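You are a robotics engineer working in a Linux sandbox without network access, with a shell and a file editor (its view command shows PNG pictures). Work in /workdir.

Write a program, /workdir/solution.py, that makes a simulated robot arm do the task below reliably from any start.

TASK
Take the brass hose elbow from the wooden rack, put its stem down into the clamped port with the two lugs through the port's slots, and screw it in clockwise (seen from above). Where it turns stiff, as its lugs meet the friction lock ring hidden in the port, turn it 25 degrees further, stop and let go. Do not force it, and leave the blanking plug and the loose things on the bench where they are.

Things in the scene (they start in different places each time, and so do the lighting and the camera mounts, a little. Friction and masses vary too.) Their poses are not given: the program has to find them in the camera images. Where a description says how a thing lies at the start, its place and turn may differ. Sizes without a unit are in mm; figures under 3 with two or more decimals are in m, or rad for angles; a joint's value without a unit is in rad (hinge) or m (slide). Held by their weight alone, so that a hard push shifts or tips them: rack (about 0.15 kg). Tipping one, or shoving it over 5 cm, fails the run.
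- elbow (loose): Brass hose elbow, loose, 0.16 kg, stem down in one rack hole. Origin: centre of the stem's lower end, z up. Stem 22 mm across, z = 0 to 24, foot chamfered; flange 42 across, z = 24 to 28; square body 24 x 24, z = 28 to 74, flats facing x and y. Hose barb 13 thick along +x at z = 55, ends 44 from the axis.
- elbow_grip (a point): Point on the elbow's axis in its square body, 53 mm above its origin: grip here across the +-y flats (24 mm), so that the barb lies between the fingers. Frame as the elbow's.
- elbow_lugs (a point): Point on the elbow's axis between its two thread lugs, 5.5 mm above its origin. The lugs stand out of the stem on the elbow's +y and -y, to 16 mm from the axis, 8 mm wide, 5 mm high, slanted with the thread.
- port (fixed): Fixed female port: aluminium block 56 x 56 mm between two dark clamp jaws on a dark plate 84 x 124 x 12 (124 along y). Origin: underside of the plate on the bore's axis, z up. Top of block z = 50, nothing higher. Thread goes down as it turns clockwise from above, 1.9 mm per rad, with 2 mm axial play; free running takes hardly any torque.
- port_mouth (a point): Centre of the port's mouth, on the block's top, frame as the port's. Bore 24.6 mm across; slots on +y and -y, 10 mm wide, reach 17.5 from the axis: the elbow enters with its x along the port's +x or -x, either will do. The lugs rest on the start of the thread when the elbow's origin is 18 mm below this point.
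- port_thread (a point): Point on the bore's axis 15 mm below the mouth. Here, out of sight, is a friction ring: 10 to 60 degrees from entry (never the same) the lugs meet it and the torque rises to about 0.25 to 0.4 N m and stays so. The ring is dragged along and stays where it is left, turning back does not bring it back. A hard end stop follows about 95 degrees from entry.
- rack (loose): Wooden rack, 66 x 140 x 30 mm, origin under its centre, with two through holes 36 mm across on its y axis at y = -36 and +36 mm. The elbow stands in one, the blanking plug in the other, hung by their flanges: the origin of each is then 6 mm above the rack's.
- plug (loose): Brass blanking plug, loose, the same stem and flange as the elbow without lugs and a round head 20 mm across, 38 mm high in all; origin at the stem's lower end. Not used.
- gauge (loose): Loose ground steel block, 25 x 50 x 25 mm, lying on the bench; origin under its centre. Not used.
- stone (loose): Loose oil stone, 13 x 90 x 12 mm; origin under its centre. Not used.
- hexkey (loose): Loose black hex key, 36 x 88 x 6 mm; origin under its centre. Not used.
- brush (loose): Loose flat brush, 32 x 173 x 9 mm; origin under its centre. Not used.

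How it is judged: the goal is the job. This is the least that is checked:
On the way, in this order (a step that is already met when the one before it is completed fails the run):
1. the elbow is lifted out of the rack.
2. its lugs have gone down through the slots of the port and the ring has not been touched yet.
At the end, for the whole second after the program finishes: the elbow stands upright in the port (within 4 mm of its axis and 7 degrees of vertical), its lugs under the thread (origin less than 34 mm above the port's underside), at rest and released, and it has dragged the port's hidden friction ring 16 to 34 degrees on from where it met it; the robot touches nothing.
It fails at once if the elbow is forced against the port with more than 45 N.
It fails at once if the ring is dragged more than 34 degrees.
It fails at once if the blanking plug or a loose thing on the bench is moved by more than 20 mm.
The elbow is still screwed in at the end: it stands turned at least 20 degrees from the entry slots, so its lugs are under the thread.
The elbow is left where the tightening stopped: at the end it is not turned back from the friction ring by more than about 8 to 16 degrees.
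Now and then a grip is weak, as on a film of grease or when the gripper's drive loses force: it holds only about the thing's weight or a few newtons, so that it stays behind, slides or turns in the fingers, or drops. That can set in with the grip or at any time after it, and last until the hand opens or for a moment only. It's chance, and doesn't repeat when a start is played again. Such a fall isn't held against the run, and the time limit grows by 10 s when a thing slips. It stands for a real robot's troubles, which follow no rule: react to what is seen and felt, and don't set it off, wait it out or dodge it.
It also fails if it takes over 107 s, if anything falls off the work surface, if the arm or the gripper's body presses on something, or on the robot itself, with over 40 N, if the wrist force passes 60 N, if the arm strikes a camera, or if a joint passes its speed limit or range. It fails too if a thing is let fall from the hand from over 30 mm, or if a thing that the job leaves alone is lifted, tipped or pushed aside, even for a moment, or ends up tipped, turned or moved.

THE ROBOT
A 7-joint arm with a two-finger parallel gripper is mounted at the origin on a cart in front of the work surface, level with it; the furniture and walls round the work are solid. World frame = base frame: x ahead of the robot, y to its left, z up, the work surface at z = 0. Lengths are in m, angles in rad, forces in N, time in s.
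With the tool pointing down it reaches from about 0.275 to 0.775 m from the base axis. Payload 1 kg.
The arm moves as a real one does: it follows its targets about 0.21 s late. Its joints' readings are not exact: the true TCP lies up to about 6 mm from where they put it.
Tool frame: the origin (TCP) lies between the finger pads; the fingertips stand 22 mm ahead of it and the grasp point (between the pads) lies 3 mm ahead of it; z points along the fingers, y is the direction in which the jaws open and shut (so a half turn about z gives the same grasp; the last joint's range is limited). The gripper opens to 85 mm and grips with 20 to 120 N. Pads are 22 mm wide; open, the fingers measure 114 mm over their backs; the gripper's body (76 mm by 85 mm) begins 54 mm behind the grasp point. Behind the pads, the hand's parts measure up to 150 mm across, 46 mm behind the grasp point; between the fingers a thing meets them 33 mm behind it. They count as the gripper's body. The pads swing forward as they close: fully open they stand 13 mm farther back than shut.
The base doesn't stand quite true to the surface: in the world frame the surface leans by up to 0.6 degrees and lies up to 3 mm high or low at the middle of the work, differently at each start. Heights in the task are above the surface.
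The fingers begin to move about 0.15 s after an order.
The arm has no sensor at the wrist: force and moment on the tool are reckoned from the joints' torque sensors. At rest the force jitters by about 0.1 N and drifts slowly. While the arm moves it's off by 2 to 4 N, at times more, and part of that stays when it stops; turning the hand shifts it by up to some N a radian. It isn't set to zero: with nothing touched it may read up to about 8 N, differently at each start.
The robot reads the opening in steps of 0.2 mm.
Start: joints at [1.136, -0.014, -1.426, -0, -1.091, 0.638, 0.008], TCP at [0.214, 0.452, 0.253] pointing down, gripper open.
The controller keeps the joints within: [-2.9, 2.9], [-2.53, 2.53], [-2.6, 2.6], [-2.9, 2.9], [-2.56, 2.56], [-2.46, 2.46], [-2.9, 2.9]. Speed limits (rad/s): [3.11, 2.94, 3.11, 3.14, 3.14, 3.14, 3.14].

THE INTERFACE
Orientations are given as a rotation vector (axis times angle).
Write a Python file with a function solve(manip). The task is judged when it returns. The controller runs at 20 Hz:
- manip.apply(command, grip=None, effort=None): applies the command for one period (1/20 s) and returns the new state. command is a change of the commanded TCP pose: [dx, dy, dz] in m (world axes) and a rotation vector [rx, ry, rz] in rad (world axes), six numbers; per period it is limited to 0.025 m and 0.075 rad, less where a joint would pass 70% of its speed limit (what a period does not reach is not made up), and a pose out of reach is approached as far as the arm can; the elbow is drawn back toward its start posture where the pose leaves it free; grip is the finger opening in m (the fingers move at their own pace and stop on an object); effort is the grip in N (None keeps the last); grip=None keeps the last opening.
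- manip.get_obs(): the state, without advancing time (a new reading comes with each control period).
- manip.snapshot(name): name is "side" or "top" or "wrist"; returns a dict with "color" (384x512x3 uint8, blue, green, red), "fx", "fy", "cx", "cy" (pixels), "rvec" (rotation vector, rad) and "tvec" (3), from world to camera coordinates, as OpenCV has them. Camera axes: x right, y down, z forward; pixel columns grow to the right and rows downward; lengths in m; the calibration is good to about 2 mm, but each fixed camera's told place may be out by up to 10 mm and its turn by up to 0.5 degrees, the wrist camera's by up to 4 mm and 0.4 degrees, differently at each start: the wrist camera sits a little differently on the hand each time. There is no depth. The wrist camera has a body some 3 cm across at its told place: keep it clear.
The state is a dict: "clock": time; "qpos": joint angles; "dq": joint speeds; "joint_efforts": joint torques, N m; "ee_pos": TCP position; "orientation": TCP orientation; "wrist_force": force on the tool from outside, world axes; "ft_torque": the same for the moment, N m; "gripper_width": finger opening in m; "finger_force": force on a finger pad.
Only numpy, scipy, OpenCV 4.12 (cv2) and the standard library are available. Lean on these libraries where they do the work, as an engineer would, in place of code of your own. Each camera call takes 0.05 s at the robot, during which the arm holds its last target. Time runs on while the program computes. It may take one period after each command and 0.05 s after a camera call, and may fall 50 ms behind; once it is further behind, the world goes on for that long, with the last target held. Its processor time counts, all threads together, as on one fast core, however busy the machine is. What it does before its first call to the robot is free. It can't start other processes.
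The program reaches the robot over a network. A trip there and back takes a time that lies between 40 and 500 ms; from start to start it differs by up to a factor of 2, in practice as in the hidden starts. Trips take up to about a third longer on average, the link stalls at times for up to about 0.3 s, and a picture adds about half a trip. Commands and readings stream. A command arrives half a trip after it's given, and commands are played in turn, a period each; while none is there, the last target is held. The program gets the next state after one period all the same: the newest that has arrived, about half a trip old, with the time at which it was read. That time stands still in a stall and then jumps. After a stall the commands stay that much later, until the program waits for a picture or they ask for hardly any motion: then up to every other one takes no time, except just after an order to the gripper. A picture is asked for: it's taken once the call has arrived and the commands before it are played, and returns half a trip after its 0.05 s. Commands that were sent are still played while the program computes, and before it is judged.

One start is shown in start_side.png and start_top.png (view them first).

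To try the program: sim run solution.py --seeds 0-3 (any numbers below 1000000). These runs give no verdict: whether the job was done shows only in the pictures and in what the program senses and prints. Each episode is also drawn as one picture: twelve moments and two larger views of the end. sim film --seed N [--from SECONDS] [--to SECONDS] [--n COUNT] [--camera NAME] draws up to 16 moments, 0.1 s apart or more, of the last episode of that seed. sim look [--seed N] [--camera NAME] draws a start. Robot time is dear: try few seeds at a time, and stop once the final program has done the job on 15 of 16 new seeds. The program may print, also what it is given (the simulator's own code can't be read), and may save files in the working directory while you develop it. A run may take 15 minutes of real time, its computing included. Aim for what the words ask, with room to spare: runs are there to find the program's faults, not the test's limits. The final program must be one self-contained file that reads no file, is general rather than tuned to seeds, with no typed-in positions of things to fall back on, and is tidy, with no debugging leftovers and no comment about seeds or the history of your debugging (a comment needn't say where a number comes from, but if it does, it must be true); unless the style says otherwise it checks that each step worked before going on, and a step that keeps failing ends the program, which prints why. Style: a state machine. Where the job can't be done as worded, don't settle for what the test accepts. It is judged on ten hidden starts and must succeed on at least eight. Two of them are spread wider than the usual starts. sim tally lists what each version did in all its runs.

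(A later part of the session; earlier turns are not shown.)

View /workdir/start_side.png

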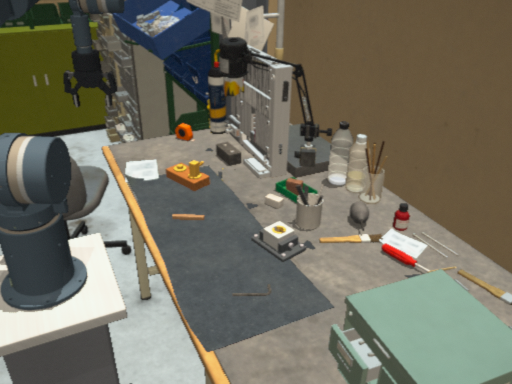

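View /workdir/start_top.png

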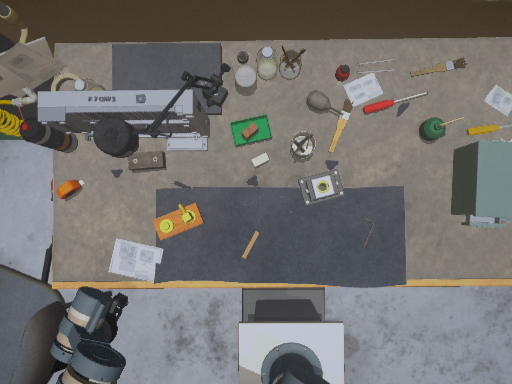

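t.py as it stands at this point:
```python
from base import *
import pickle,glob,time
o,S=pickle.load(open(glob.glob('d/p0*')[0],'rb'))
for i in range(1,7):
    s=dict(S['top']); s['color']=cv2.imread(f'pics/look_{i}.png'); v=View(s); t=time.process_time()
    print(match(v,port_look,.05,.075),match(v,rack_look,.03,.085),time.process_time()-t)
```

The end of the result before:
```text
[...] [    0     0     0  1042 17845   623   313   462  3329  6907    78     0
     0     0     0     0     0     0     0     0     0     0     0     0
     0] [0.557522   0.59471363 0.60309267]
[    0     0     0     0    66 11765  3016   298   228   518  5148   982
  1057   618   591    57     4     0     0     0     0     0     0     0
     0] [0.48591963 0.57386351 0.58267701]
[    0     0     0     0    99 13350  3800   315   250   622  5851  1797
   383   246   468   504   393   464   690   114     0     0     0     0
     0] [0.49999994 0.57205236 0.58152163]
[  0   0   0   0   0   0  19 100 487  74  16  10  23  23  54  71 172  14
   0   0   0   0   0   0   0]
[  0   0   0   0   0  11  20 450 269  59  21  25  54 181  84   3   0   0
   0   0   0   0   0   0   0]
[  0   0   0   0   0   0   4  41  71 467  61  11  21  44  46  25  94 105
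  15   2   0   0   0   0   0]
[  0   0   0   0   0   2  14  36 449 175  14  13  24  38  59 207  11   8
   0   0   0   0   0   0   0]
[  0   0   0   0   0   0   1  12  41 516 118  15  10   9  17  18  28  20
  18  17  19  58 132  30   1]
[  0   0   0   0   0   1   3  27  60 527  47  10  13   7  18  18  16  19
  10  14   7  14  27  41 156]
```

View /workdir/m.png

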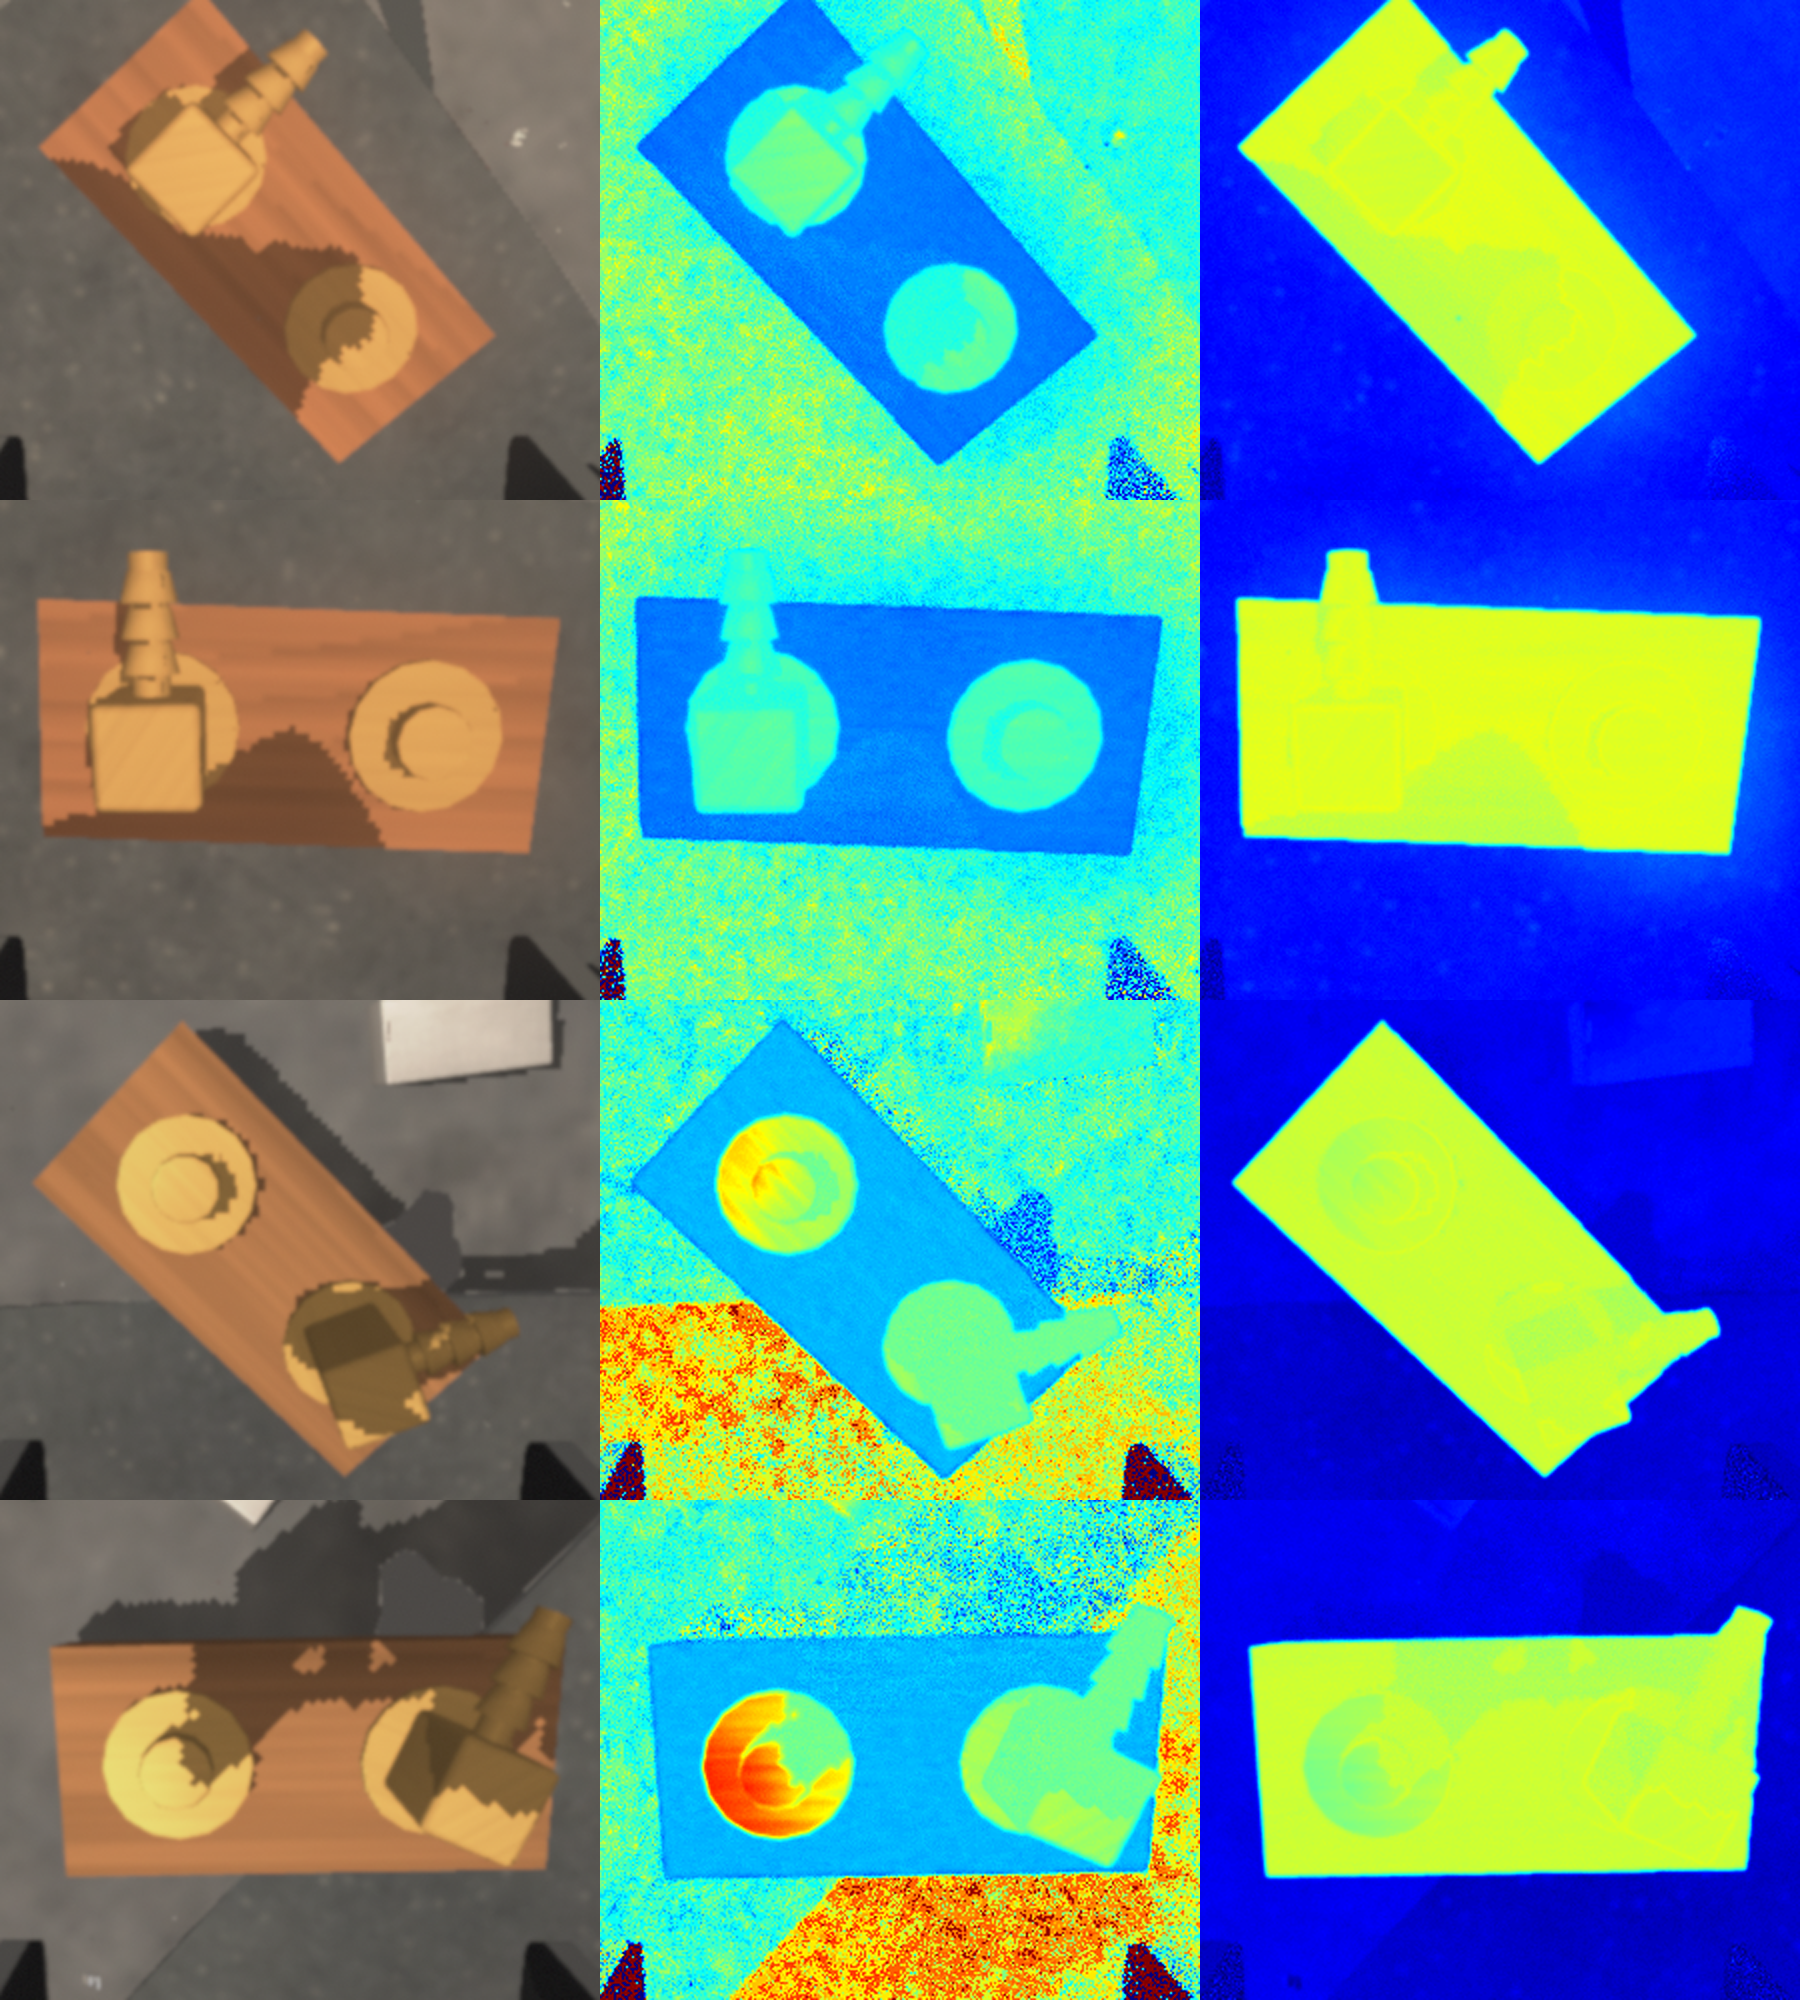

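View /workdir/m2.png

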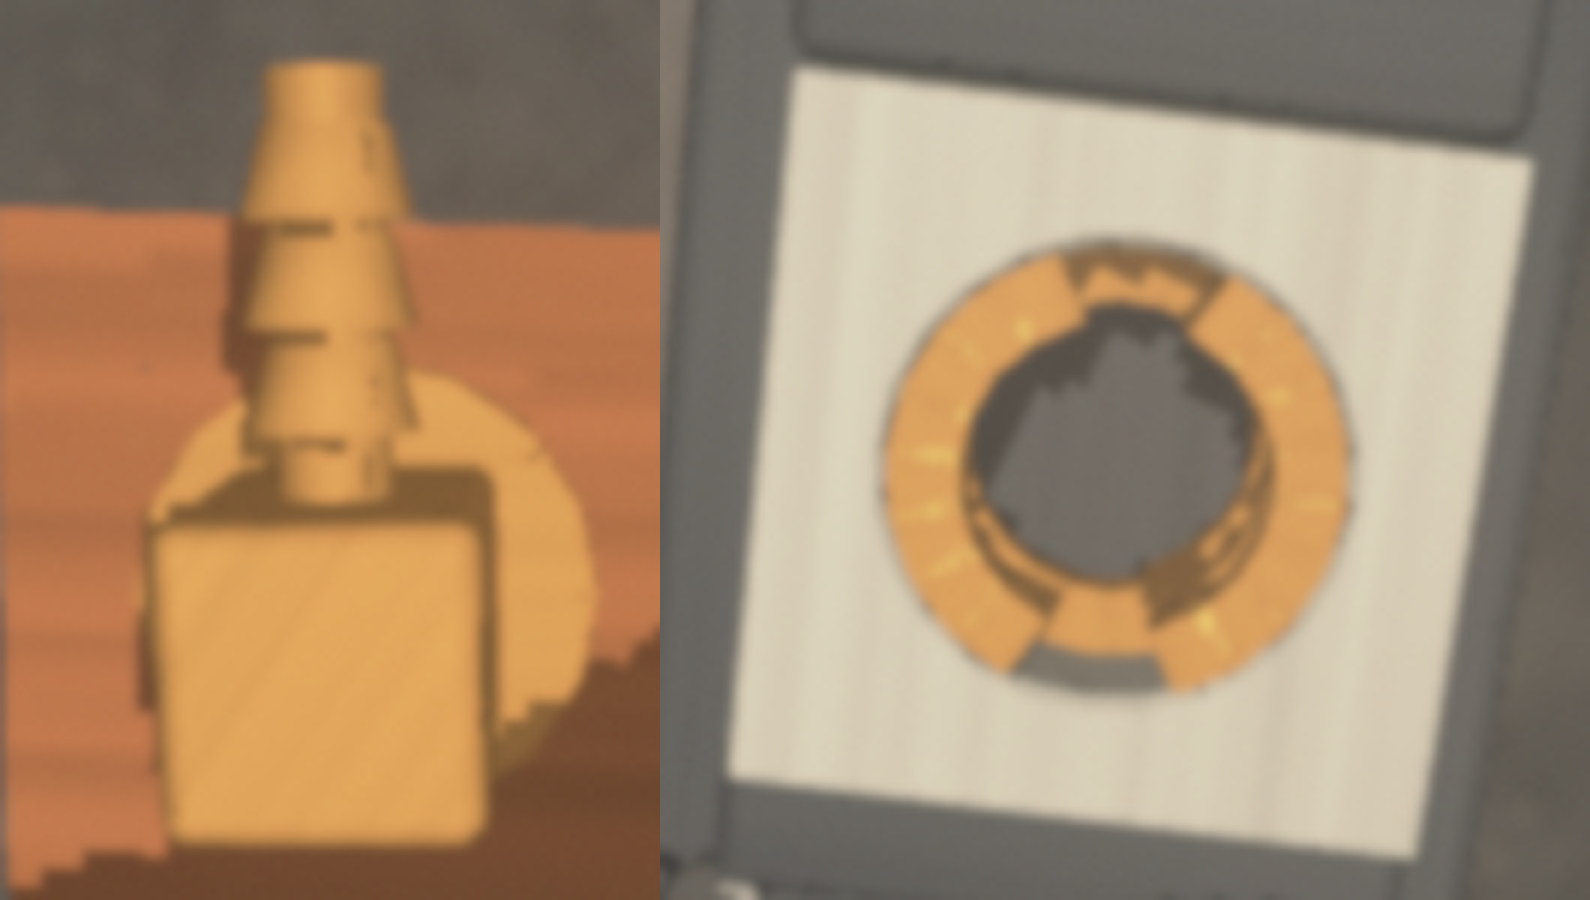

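```bash
cd /workdir; cat > vis.py <<'E'
"""Screw the brass hose elbow into the clamped port, 25 degrees past its lock ring.

The top camera finds rack and port roughly. The wrist camera then measures the port
(calibrating its own mount on the way) and the elbow by fitting their outlines. The stem
goes in under a force guard, and the ring is found as a step in the turning torque.
Poses are 4x4 matrices; units are m, rad, N and s.
"""
from collections import namedtuple
from itertools import product

import cv2
import numpy as np
from scipy.ndimage import gaussian_filter1d, map_coordinates
from scipy.optimize import least_squares
from scipy.spatial.transform import Rotation

MM = 1e-3
DEG = np.pi / 180
PERIOD = 0.05
UP = np.array([0.0, 0.0, 1.0])

PORT_TOP = 50 * MM
RACK_TOP = 30 * MM
HOLE_OFFSET = 36 * MM
FLANGE_Z = 24 * MM            # heights on the elbow, from the foot of its stem
GRIP_Z = 54 * MM
BODY_WIDTH = 24 * MM
SEAT_DEPTH = 18 * MM          # foot below the mouth when the lugs rest on the thread
THREAD_LEAD = 1.9 * MM        # per rad
EXTRA_TURN = 25 * DEG
GRASP_AHEAD = 3 * MM          # grasp point ahead of the TCP


# ---------------------------------------------------------------- geometry

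def shift(x=0.0, y=0.0, z=0.0):
    pose = np.eye(4)
    pose[:3, 3] = x, y, z
    return pose


def turn(x=0.0, y=0.0, z=0.0):
    pose = np.eye(4)
    pose[:3, :3] = cv2.Rodrigues(np.array([x, y, z], float))[0]
    return pose


def moved(pose, change):
    """The pose after a shift and a turn (six numbers) in its own frame."""
    return pose @ shift(*change[:3]) @ turn(*change[3:])


def between(a, b):
    """Pose b in the frame of pose a."""
    return np.linalg.inv(a) @ b


def transform(pose, points):
    return points @ pose[:3, :3].T + pose[:3, 3]


def rotvec_of(matrix):
    return Rotation.from_matrix(matrix[:3, :3]).as_rotvec()


def yaw_of(pose):
    return np.arctan2(pose[1, 0], pose[0, 0])


def tilt_of(pose):
    return np.arccos(np.clip(pose[2, 2], -1, 1))


def wrap(angle):
    return (angle + np.pi) % (2 * np.pi) - np.pi


def upright(position, yaw):
    return shift(*position) @ turn(z=yaw)


def pointing_down(position, yaw):
    return upright(position, yaw) @ turn(x=np.pi)


def box(xs, ys, zs):
    """Corners of a box given by its extents in mm."""
    return np.array(list(product(xs, ys, zs))) * MM


def rims(*sections):
    """Points on circles round the z axis, each given as (radius, z) in mm."""
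    a = np.linspace(0, 2 * np.pi, 24, endpoint=False)
    return np.vstack([np.c_[r * np.cos(a), r * np.sin(a), np.full(a.size, z)]
                      for r, z in sections]) * MM


BARB = shift(z=55 * MM) @ turn(y=np.pi / 2)
ELBOW_PARTS = [                                   # convex pieces
    rims((9, 0), (11, 2), (11, 24)),
    box((-4, 4), (-16, 16), (3, 8)),
    rims((21, 24), (21, 28)),
    np.vstack([box((-12, 12), (-11, 11), (28, 73)), box((-11, 11), (-12, 12), (28, 73)),
               box((-11, 11), (-11, 11), (74,))]),
    transform(BARB, rims((4.3, 12), (4.3, 44))),
    *(transform(BARB, rims((6.5, x), (4.6, x + 8))) for x in (16, 24, 32)),
]


def finger_parts(opening):
    """Convex pieces that enclose the two fingers, in the tool frame."""
    half = opening / MM / 2
    tip = 23 - 13 * (opening / 0.085) ** 2
    return [part for side in (-1, 1) for part in (
        box((-12.5, 12.5), (side * (half - 1), side * (half + 14)), (tip - 42, tip)),
        box((-20, 20), (side * (half + 2), side * 75), (-70, tip - 38)))]


# ---------------------------------------------------------------- vision

def ramp(values, low, high):
    return np.clip((values - low) / (high - low), 0, 1)


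class View:
    """One picture with its camera model."""

    def __init__(self, shot):
        self.image = shot["color"].astype(np.float32)
        self.lens = np.array([[shot["fx"], 0, shot["cx"]], [0, shot["fy"], shot["cy"]], [0, 0, 1]])
        self.camera = np.linalg.inv(shift(*np.ravel(shot["tvec"])) @ turn(*np.ravel(shot["rvec"])))
        self.hue, saturation, value = cv2.split(cv2.cvtColor(self.image / 255, cv2.COLOR_BGR2HSV))
        self.warm = (ramp(saturation, 0.25, 0.48) * ramp(value, 0.08, 0.16)
                     * ramp(self.hue, 90, 75) * ramp(self.hue, 5, 10))
        self.brightness = np.sqrt(value)
        self.brass = self.warm
        self.clear = np.ones(value.shape, np.uint8)

    def project(self, points, camera=None):
        camera = self.camera if camera is None else camera
        pixels = (points - camera[:3, 3]) @ camera[:3, :3] @ self.lens.T
        return pixels[:, :2] / pixels[:, 2:]

    def on_plane(self, pixel, z):
        """The world point at height z that is seen at the pixel."""
        ray = self.camera[:3, :3] @ np.linalg.solve(self.lens, [*pixel, 1])
        return self.camera[:3, 3] + ray * (z - self.camera[2, 3]) / ray[2]

    def silhouette(self, parts, pose):
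        mask = np.zeros(self.clear.shape, np.uint8)
        for part in parts:
            corners = np.round(self.project(transform(pose, part)) * 16).astype(np.int32)
            cv2.fillConvexPoly(mask, cv2.convexHull(corners), 1, shift=4)
        return mask

    def plan(self, picture, corner, size, step):
        """The picture as seen from straight above on the level plane through the corner."""
        grid = np.c_[[step, 0, 0, 0], [0, step, 0, 0], [*corner, 1]]
        return cv2.warpPerspective(picture, self.lens @ np.linalg.inv(self.camera)[:3] @ grid, size,
                                   flags=cv2.INTER_LINEAR | cv2.WARP_INVERSE_MAP)


def sample(picture, pixels):
    return map_coordinates(picture, [pixels[..., 1], pixels[..., 0]], order=1, output=float)


def port_colours(x, y):
    picture = np.full((*x.shape, 3), 90, np.float32)
    picture[(abs(x) < 28) & (abs(y) < 28)] = 220
    picture[np.hypot(abs(x) - 33, abs(y) - 52) < 5] = 220
    picture[np.hypot(x, y) < 18] = 60, 205, 235
    picture[np.hypot(x, y) < 12.3] = 100
    return picture


def rack_colours(x, y):
    picture = np.full((*x.shape, 3), 100, np.float32)
    picture[rack_shape(x, y)] = 55, 130, 205
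    picture[np.hypot(x, abs(y) - 36) < 21] = 60, 205, 235
    return picture


def rack_shape(x, y):
    return (abs(x) < 33) & (abs(y) < 70)


def mouth_shape(x, y):
    return abs(np.hypot(x, y) - 14.5) < 3.2


def match_plan(view, picture, pattern, radius, centre, reach, yaws, step):
    """Best (score, pose) of a flat pattern (a function of x, y in mm) within reach of centre."""
    n = int(radius / step)
    half = np.round(np.array(reach) / step).astype(int) + n
    corner = np.array(centre) - [*half * step, 0]
    plan = view.plan(picture, corner, tuple(2 * half + 1), step)
    x, y = np.meshgrid(*[np.arange(-n, n + 1) * step / MM] * 2)
    found = []
    for yaw in yaws:
        c, s = np.cos(yaw), np.sin(yaw)
        template = cv2.GaussianBlur(np.float32(pattern(c * x + s * y, c * y - s * x)), (0, 0), 0.8)
        _, score, _, at = cv2.minMaxLoc(cv2.matchTemplate(plan, template, cv2.TM_CCOEFF_NORMED))
        found.append((score, upright(corner + [*(np.array(at) + n) * step, 0], yaw)))
    return max(found, key=lambda item: item[0])


# Model points (object frame), the image normals there, the edge pixels found for them,
# and the number of model points that should have been visible.
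Edges = namedtuple("Edges", "points normals pixels expected")


def seek_edges(view, picture, pose, points, normals, reach, least):
    """Find where the picture falls most steeply along each outward normal."""
    steps = np.arange(-reach - 1, reach + 1.25, 0.5)
    start = view.project(transform(pose, points))
    lines = start[:, None] + steps[:, None] * normals[:, None]
    visible = sample(view.clear, lines).min(axis=1) > 0.99
    fall = -2 * gaussian_filter1d(sample(picture, lines), 1.2, order=1, mode="nearest")
    best = 1 + np.argmax((fall * (1 - 0.3 * abs(steps) / reach))[:, 1:-1], axis=1)
    before, peak, after = (fall[np.arange(len(best)), best + k] for k in (-1, 0, 1))
    offset = steps[best] + 0.25 * (after - before) / np.maximum(2 * peak - before - after, 1e-6)
    good = visible & (peak > least) & (peak >= np.maximum(before, after))
    return Edges(points[good], normals[good], (start + offset[:, None] * normals)[good],
                 visible.sum())


def port_edges(view, pose, reach):
    """Edges of the block's top face and of the brass insert, in the frame of the mouth."""
    def along(picture, points, outward, least):
        at = view.project(transform(pose, points))
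        tangents = view.project(transform(pose, points + MM * np.cross(outward, UP))) - at
        normals = tangents[:, ::-1] * [1, -1] / np.linalg.norm(tangents, axis=1)[:, None]
        return seek_edges(view, picture, pose, points, normals, reach, least)

    side = box((28,), np.linspace(-25, 25, 20), (0,))
    quarters = [turn(z=k * np.pi / 2) for k in range(4)]
    square = np.vstack([transform(q, side) for q in quarters])
    outward = np.repeat([q[:3, 0] for q in quarters], len(side), axis=0)
    a = np.r_[-60:61:6, 120:241:6] * DEG
    radial = np.c_[np.cos(a), np.sin(a), np.zeros(a.size)]
    return [along(view.brightness, square, outward, 0.02),
            along(view.warm, 17.5 * MM * radial, radial, 0.15)]


def elbow_edges(view, pose, reach):
    """Edges along the elbow's outline."""
    points, normals = [], []
    for part in ELBOW_PARTS:
        pixels = view.project(transform(pose, part))
        hull = cv2.convexHull(np.float32(pixels), returnPoints=False).ravel()
        hull = np.r_[hull, hull[0]]
        sides = np.diff(pixels[hull], axis=0)
        lengths = np.linalg.norm(sides, axis=1)
        arc = np.r_[0, np.cumsum(lengths)]
        stations = np.arange(1, arc[-1], 3.0)
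        k = np.searchsorted(arc, stations) - 1
        points.append(np.transpose([np.interp(stations, arc, axis) for axis in part[hull].T]))
        normals.append(sides[k, ::-1] * [1, -1] / lengths[k, None])
    points, normals = np.vstack(points), np.vstack(normals)
    beyond = view.project(transform(pose, points)) + 2 * normals
    outer = sample(view.silhouette(ELBOW_PARTS, pose), beyond) < 0.2
    return [seek_edges(view, view.brass, pose, points[outer], normals[outer], reach, 0.12)]


# Quality is the share of the visible model edge that lies on an edge in the pictures.
Fit = namedtuple("Fit", "pose quality mount")


def fit_pose(views, find_edges, guess, spread, reaches=(10, 6, 4, 3), calibrate=False):
    """Fit a pose to the views, and with `calibrate` a correction of the camera's mount too.

    `spread` is how far the pose may be expected to differ from the guess (mm and degrees).
    """
    units = np.repeat([MM, DEG], 3)
    pose_scale, mount_scale = spread * units, np.repeat([1.5, 0.15], 3) * units

    def unpack(x):
        mount = moved(np.eye(4), x[6:] * mount_scale) if calibrate else np.eye(4)
        return moved(guess, x[:6] * pose_scale), mount

    def misses(x):
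        pose, mount = unpack(x)
        return np.concatenate([
            np.sum((view.project(transform(pose, e.points), camera @ mount) - e.pixels) * e.normals, 1)
            for view, camera, e in found])

    def residuals(x):
        miss = misses(x)
        return np.r_[miss / (1 + (4 * miss / reach) ** 2) ** 0.35, x]

    cameras = [view.camera for view in views]
    x = np.zeros(12 if calibrate else 6)
    pose = guess
    for reach in reaches:
        found = [(view, camera, edges) for view, camera in zip(views, cameras)
                 for edges in find_edges(view, pose, reach)]
        x = least_squares(residuals, x, ftol=1e-3, max_nfev=12).x
        pose, mount = unpack(x)
        for view, camera in zip(views, cameras):
            view.camera = camera @ mount
    expected = sum(edges.expected for _, _, edges in found)
    return Fit(pose, np.sum(abs(misses(x)) < 1.5) / max(expected, 30), mount)


def match_elbow(view, candidates, reach=25):
    """Slide each candidate's silhouette over the brass; (score, pose) pairs, best first."""
    evidence = cv2.copyMakeBorder(np.float32((2 * view.brass - 1) * view.clear), *[reach] * 4,
                                  cv2.BORDER_CONSTANT)
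    found = []
    for pose in candidates:
        mask = view.silhouette(ELBOW_PARTS, pose)
        x, y, w, h = cv2.boundingRect(mask)
        if w * h:
            overlap = cv2.matchTemplate(evidence[y:y + h + 2 * reach, x:x + w + 2 * reach],
                                        np.float32(mask[y:y + h, x:x + w]), cv2.TM_CCORR)
            _, score, _, at = cv2.minMaxLoc(overlap)
            middle = transform(pose, 40 * MM * UP)
            seen = view.on_plane(view.project(middle[None])[0] + at - reach, middle[2])
            found.append((score / mask.sum(), shift(*seen - middle) @ pose))
    return sorted(found, key=lambda item: -item[0])
E
cat > dbg.py <<'E'
from vis import *
np.set_printoptions(precision=2,suppress=True,linewidth=200)
def show(p): return np.r_[p[:3,3]/MM, Rotation.from_matrix(p[:3,:3]).as_euler('ZYX')[::-1]/DEG]
def overlay(v,fe,pose,k=3,half=100):
    im=cv2.resize((v.image*(0.6+0.4*v.clear[...,None])+(1-v.clear[...,None])*np.array([40,0,0])).astype('u1'),None,fx=k,fy=k,interpolation=cv2.INTER_CUBIC); A=[]
    for e in fe(v,pose,3):
        P=v.project(transform(pose,e.points)); A.append(P)
        for p,q in zip(P,e.pixels):
            cv2.circle(im,tuple(np.round((q+.5)*k-.5).astype(int)),1,(0,255,0),-1);cv2.circle(im,tuple(np.round((p+.5)*k-.5).astype(int)),1,(255,0,0),-1)
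    A=np.vstack(A); c=(A.min(0)+A.max(0))/2*k if len(A) else np.array([256.,250])*k
    return cv2.getRectSubPix(im,(2*half*k,2*half*k),tuple(c))
E
cat > t.py <<'E'
from dbg import *
import pickle,glob,time
rows=[]
for f in sorted(glob.glob('d/p1*')):
    shots,log,(pp,py,rp,ry)=pickle.load(open(f,'rb'))
    for fs in (.99,1.01,1):
        V=[View(s) for t,s,o in shots]; t0=time.process_time()
        for v in V: v.lens[[0,1],[0,1]]*=fs
        G=[]
        for v in V[5:]:
            sc,g=match_plan(v,v.warm,mouth_shape,.027,[*pp,.05],(.04,.04),[py],MM)
            r=fit_pose([v],port_edges,g,(10,10,5,.3,.3,5));G.append(r.pose)
            if fs==1:print(sc,show(g),show(r.pose),r.quality)
        g=upright(np.mean([g[:3,3] for g in G],0),yaw_of(G[0]))
        r=fit_pose(V[5:],port_edges,g,(10,10,5,.3,.3,5),(14,8,4,3),True);print(fs,'port',show(r.pose),r.quality,show(r.mount),time.process_time()-t0)
        for v in V[5:]:
            print([ (lambda m:np.r_[len(m),np.median(m),np.median(abs(m))])(np.sum((e.pixels-v.project(transform(r.pose,e.points)))*e.normals,1)) for e in port_edges(v,r.pose,3)])
    rows.append(np.hstack([overlay(v,port_edges,r.pose,3,80) for v in V[5:]]))
    for v in V[1:5]:
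        v.camera=v.camera@r.mount; wh=np.percentile(v.hue[v.warm>.9],30); v.brass=v.warm*ramp(v.hue,wh+2,wh+9)
    v=V[2]; t0=time.process_time();sc,rack=match_plan(v,v.warm,rack_shape,.09,[*rp,.03],(.04,.04),ry+np.arange(-8,9,2)*DEG,1.5*MM);print(sc,show(rack))
    c=match_elbow(v,[rack@shift(0,s*.036,-.024)@turn(z=a*DEG) for s in(-1,1) for a in range(0,360,10)]);print([round(x[0],2) for x in c[:8]],show(c[0][1]),time.process_time()-t0)
    e=fit_pose(V[1:5],elbow_edges,c[0][1],(10,10,5,1,1,10));print(show(e.pose),e.quality,time.process_time()-t0)
    for v in V[1:5]: e1=fit_pose([v],elbow_edges,c[0][1],(10,10,5,.3,.3,10));print(show(e1.pose),e1.quality)
    rows.append(np.hstack([overlay(v,elbow_edges,e.pose,3,80) for v in V[1:5]]))
cv2.imwrite('m.png',np.vstack(rows))
E
python3 t.py
```

View /workdir/m.png

```text
0.99 port [ 531.38 -132.04   52.79   -0.      0.11   20.96] 0.6680327868852459 [2.42 0.33 0.06 0.12 0.19 0.03] 0.20232184600000003
[array([52.  , -0.14,  0.17]), array([35.  ,  0.89,  0.89])]
[array([54.  , -0.11,  0.21]), array([36.  ,  0.66,  0.66])]
[array([58. , -0.5,  0.5]), array([35.  ,  0.97,  0.97])]
[array([67.  , -0.02,  0.08]), array([32.  ,  0.94,  0.94])]
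1.01 port [ 531.36 -132.06   49.18    0.06    0.09   20.97] 0.6639344262295082 [ 2.22 -0.64 -0.18  0.11  0.24  0.05] 0.20488949400000012
[array([61.  , -0.41,  0.41]), array([40.  ,  0.72,  0.72])]
[array([59.  , -0.15,  0.17]), array([38.  ,  0.66,  0.66])]
[array([43.  , -0.43,  0.43]), array([40.  ,  1.01,  1.01])]
[array([66.  , -0.05,  0.09]), array([33.  ,  0.96,  0.96])]
0.8949922323226929 [ 530.  -128.5   50.     0.     0.    18. ] [ 529.68 -129.1    50.94    0.01    0.     21.  ] 0.8442622950819673
0.7768216133117676 [ 528.  -132.5   50.     0.     0.    18. ] [ 528.5  -133.13   51.13    0.02    0.05   20.6 ] 0.639344262295082
0.8467508554458618 [ 530.  -128.5   50.     0.     0.    18. ] [ 529.78 -129.47   50.36   -0.      0.05   20.95] 0.7540983606557377
0.8826619982719421 [ 534.  -130.5   50.     0.     0.    18. ] [ 533.75 -130.26   51.22   -0.02    0.02   20.65] 0.6967213114754098
1 port [ 531.35 -132.01   51.12   -0.      0.09   20.99] 0.6352459016393442 [ 2.33 -0.28 -0.07  0.06  0.21  0.04] 0.20601890299999992
[array([48.  , -0.12,  0.18]), array([37.  ,  0.66,  0.66])]
[array([48.  , -0.1 ,  0.23]), array([35.  ,  0.56,  0.56])]
[array([54. , -0.5,  0.5]), array([32.  ,  1.01,  1.01])]
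[array([67.  , -0.11,  0.12]), array([36.  ,  0.91,  0.91])]
0.9840084314346313 [486.5 300.5  30.    0.    0.    4. ]
[np.float64(0.8), np.float64(0.71), np.float64(0.6), np.float64(0.53), np.float64(0.5), np.float64(0.49), np.float64(0.49), np.float64(0.49)] [484.44 337.6    6.     0.     0.     4.  ] 0.12371664199999977
[483.22 336.73   5.74   0.19   1.36   6.81] 0.7291666666666666 0.1619446390000001
[484.08 336.43   4.72  -0.01   0.41   6.25] 0.7304347826086957
[484.03 336.74   4.73  -0.07   0.34   6.51] 0.6842105263157895
[483.51 337.59   2.95   0.12   0.47   6.4 ] 0.6929133858267716
[484.2  336.66   4.73  -0.02   0.31   6.58] 0.7054263565891473
0.99 port [ 488.09 -204.01   49.39    0.2     0.23  -18.66] 0.7622950819672131 [-0.52 -0.69 -0.24  0.17 -0.01  0.  ] 0.16593253600000013
[array([73.  , -0.04,  0.11]), array([32.  ,  0.53,  0.53])]
[array([32.  , -0.17,  0.17]), array([30.  ,  0.62,  0.62])]
[array([52.  , -0.45,  0.45]), array([35. ,  0.6,  0.6])]
[array([66.  ,  0.03,  0.1 ]), array([38.  ,  0.55,  0.55])]
1.01 port [ 488.08 -204.08   45.56    0.31    0.21  -18.71] 0.7540983606557377 [-0.7  -1.85 -0.54  0.13  0.04  0.02] 0.18107637700000012
[array([52.  , -0.06,  0.1 ]), array([36.  ,  0.45,  0.45])]
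[array([49.  , -0.43,  0.43]), array([39. ,  0.7,  0.7])]
[array([62.  , -0.15,  0.15]), array([30.  ,  0.64,  0.64])]
[array([72.  ,  0.07,  0.14]), array([36.  ,  0.59,  0.59])]
0.8543028831481934 [ 487.5 -204.    50.     0.     0.   -18. ] [ 486.25 -203.9    48.59    0.02    0.04  -18.77] 0.7704918032786885
0.797118067741394 [ 488.5 -204.    50.     0.     0.   -18. ] [ 488.09 -205.34   48.48   -0.1    -0.03  -18.53] 0.7213114754098361
0.8133890628814697 [ 487.5 -204.    50.     0.     0.   -18. ] [ 486.16 -203.99   47.33    0.03    0.12  -18.59] 0.7622950819672131
0.8172127604484558 [ 487.5 -204.    50.     0.     0.   -18. ] [ 487.85 -202.39   48.33    0.01    0.04  -18.66] 0.819672131147541
1 port [ 488.09 -204.04   47.47    0.26    0.23  -18.66] 0.764344262295082 [-0.65 -1.3  -0.4   0.14  0.03  0.01] 0.1786894689999996
[array([67.  , -0.04,  0.14]), array([33. ,  0.5,  0.5])]
[array([44.  , -0.23,  0.23]), array([34.  ,  0.67,  0.67])]
[array([52. , -0.2,  0.2]), array([34.  ,  0.61,  0.61])]
[array([67.  ,  0.05,  0.12]), array([37.  ,  0.57,  0.57])]
0.9860208630561829 [576.5 167.   30.    0.    0.  -46. ]
[np.float64(0.77), np.float64(0.77), np.float64(0.62), np.float64(0.61), np.float64(0.61), np.float64(0.6), np.float64(0.59), np.float64(0.59)] [549.34 143.23   6.     0.     0.   -66.  ] 0.12825426299999965
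[548.57 143.53   4.6   -1.7    0.64 -71.76] 0.7542533081285444 0.177065362
[548.3  142.5    1.1   -0.35   0.11 -70.9 ] 0.8099173553719008
[548.8  143.56   1.85  -0.29   0.25 -71.66] 0.8174603174603174
[549.55 144.     2.29  -0.4    0.4  -71.52] 0.8046875
[548.83 143.54   2.18  -0.43   0.29 -71.47] 0.7931034482758621
```

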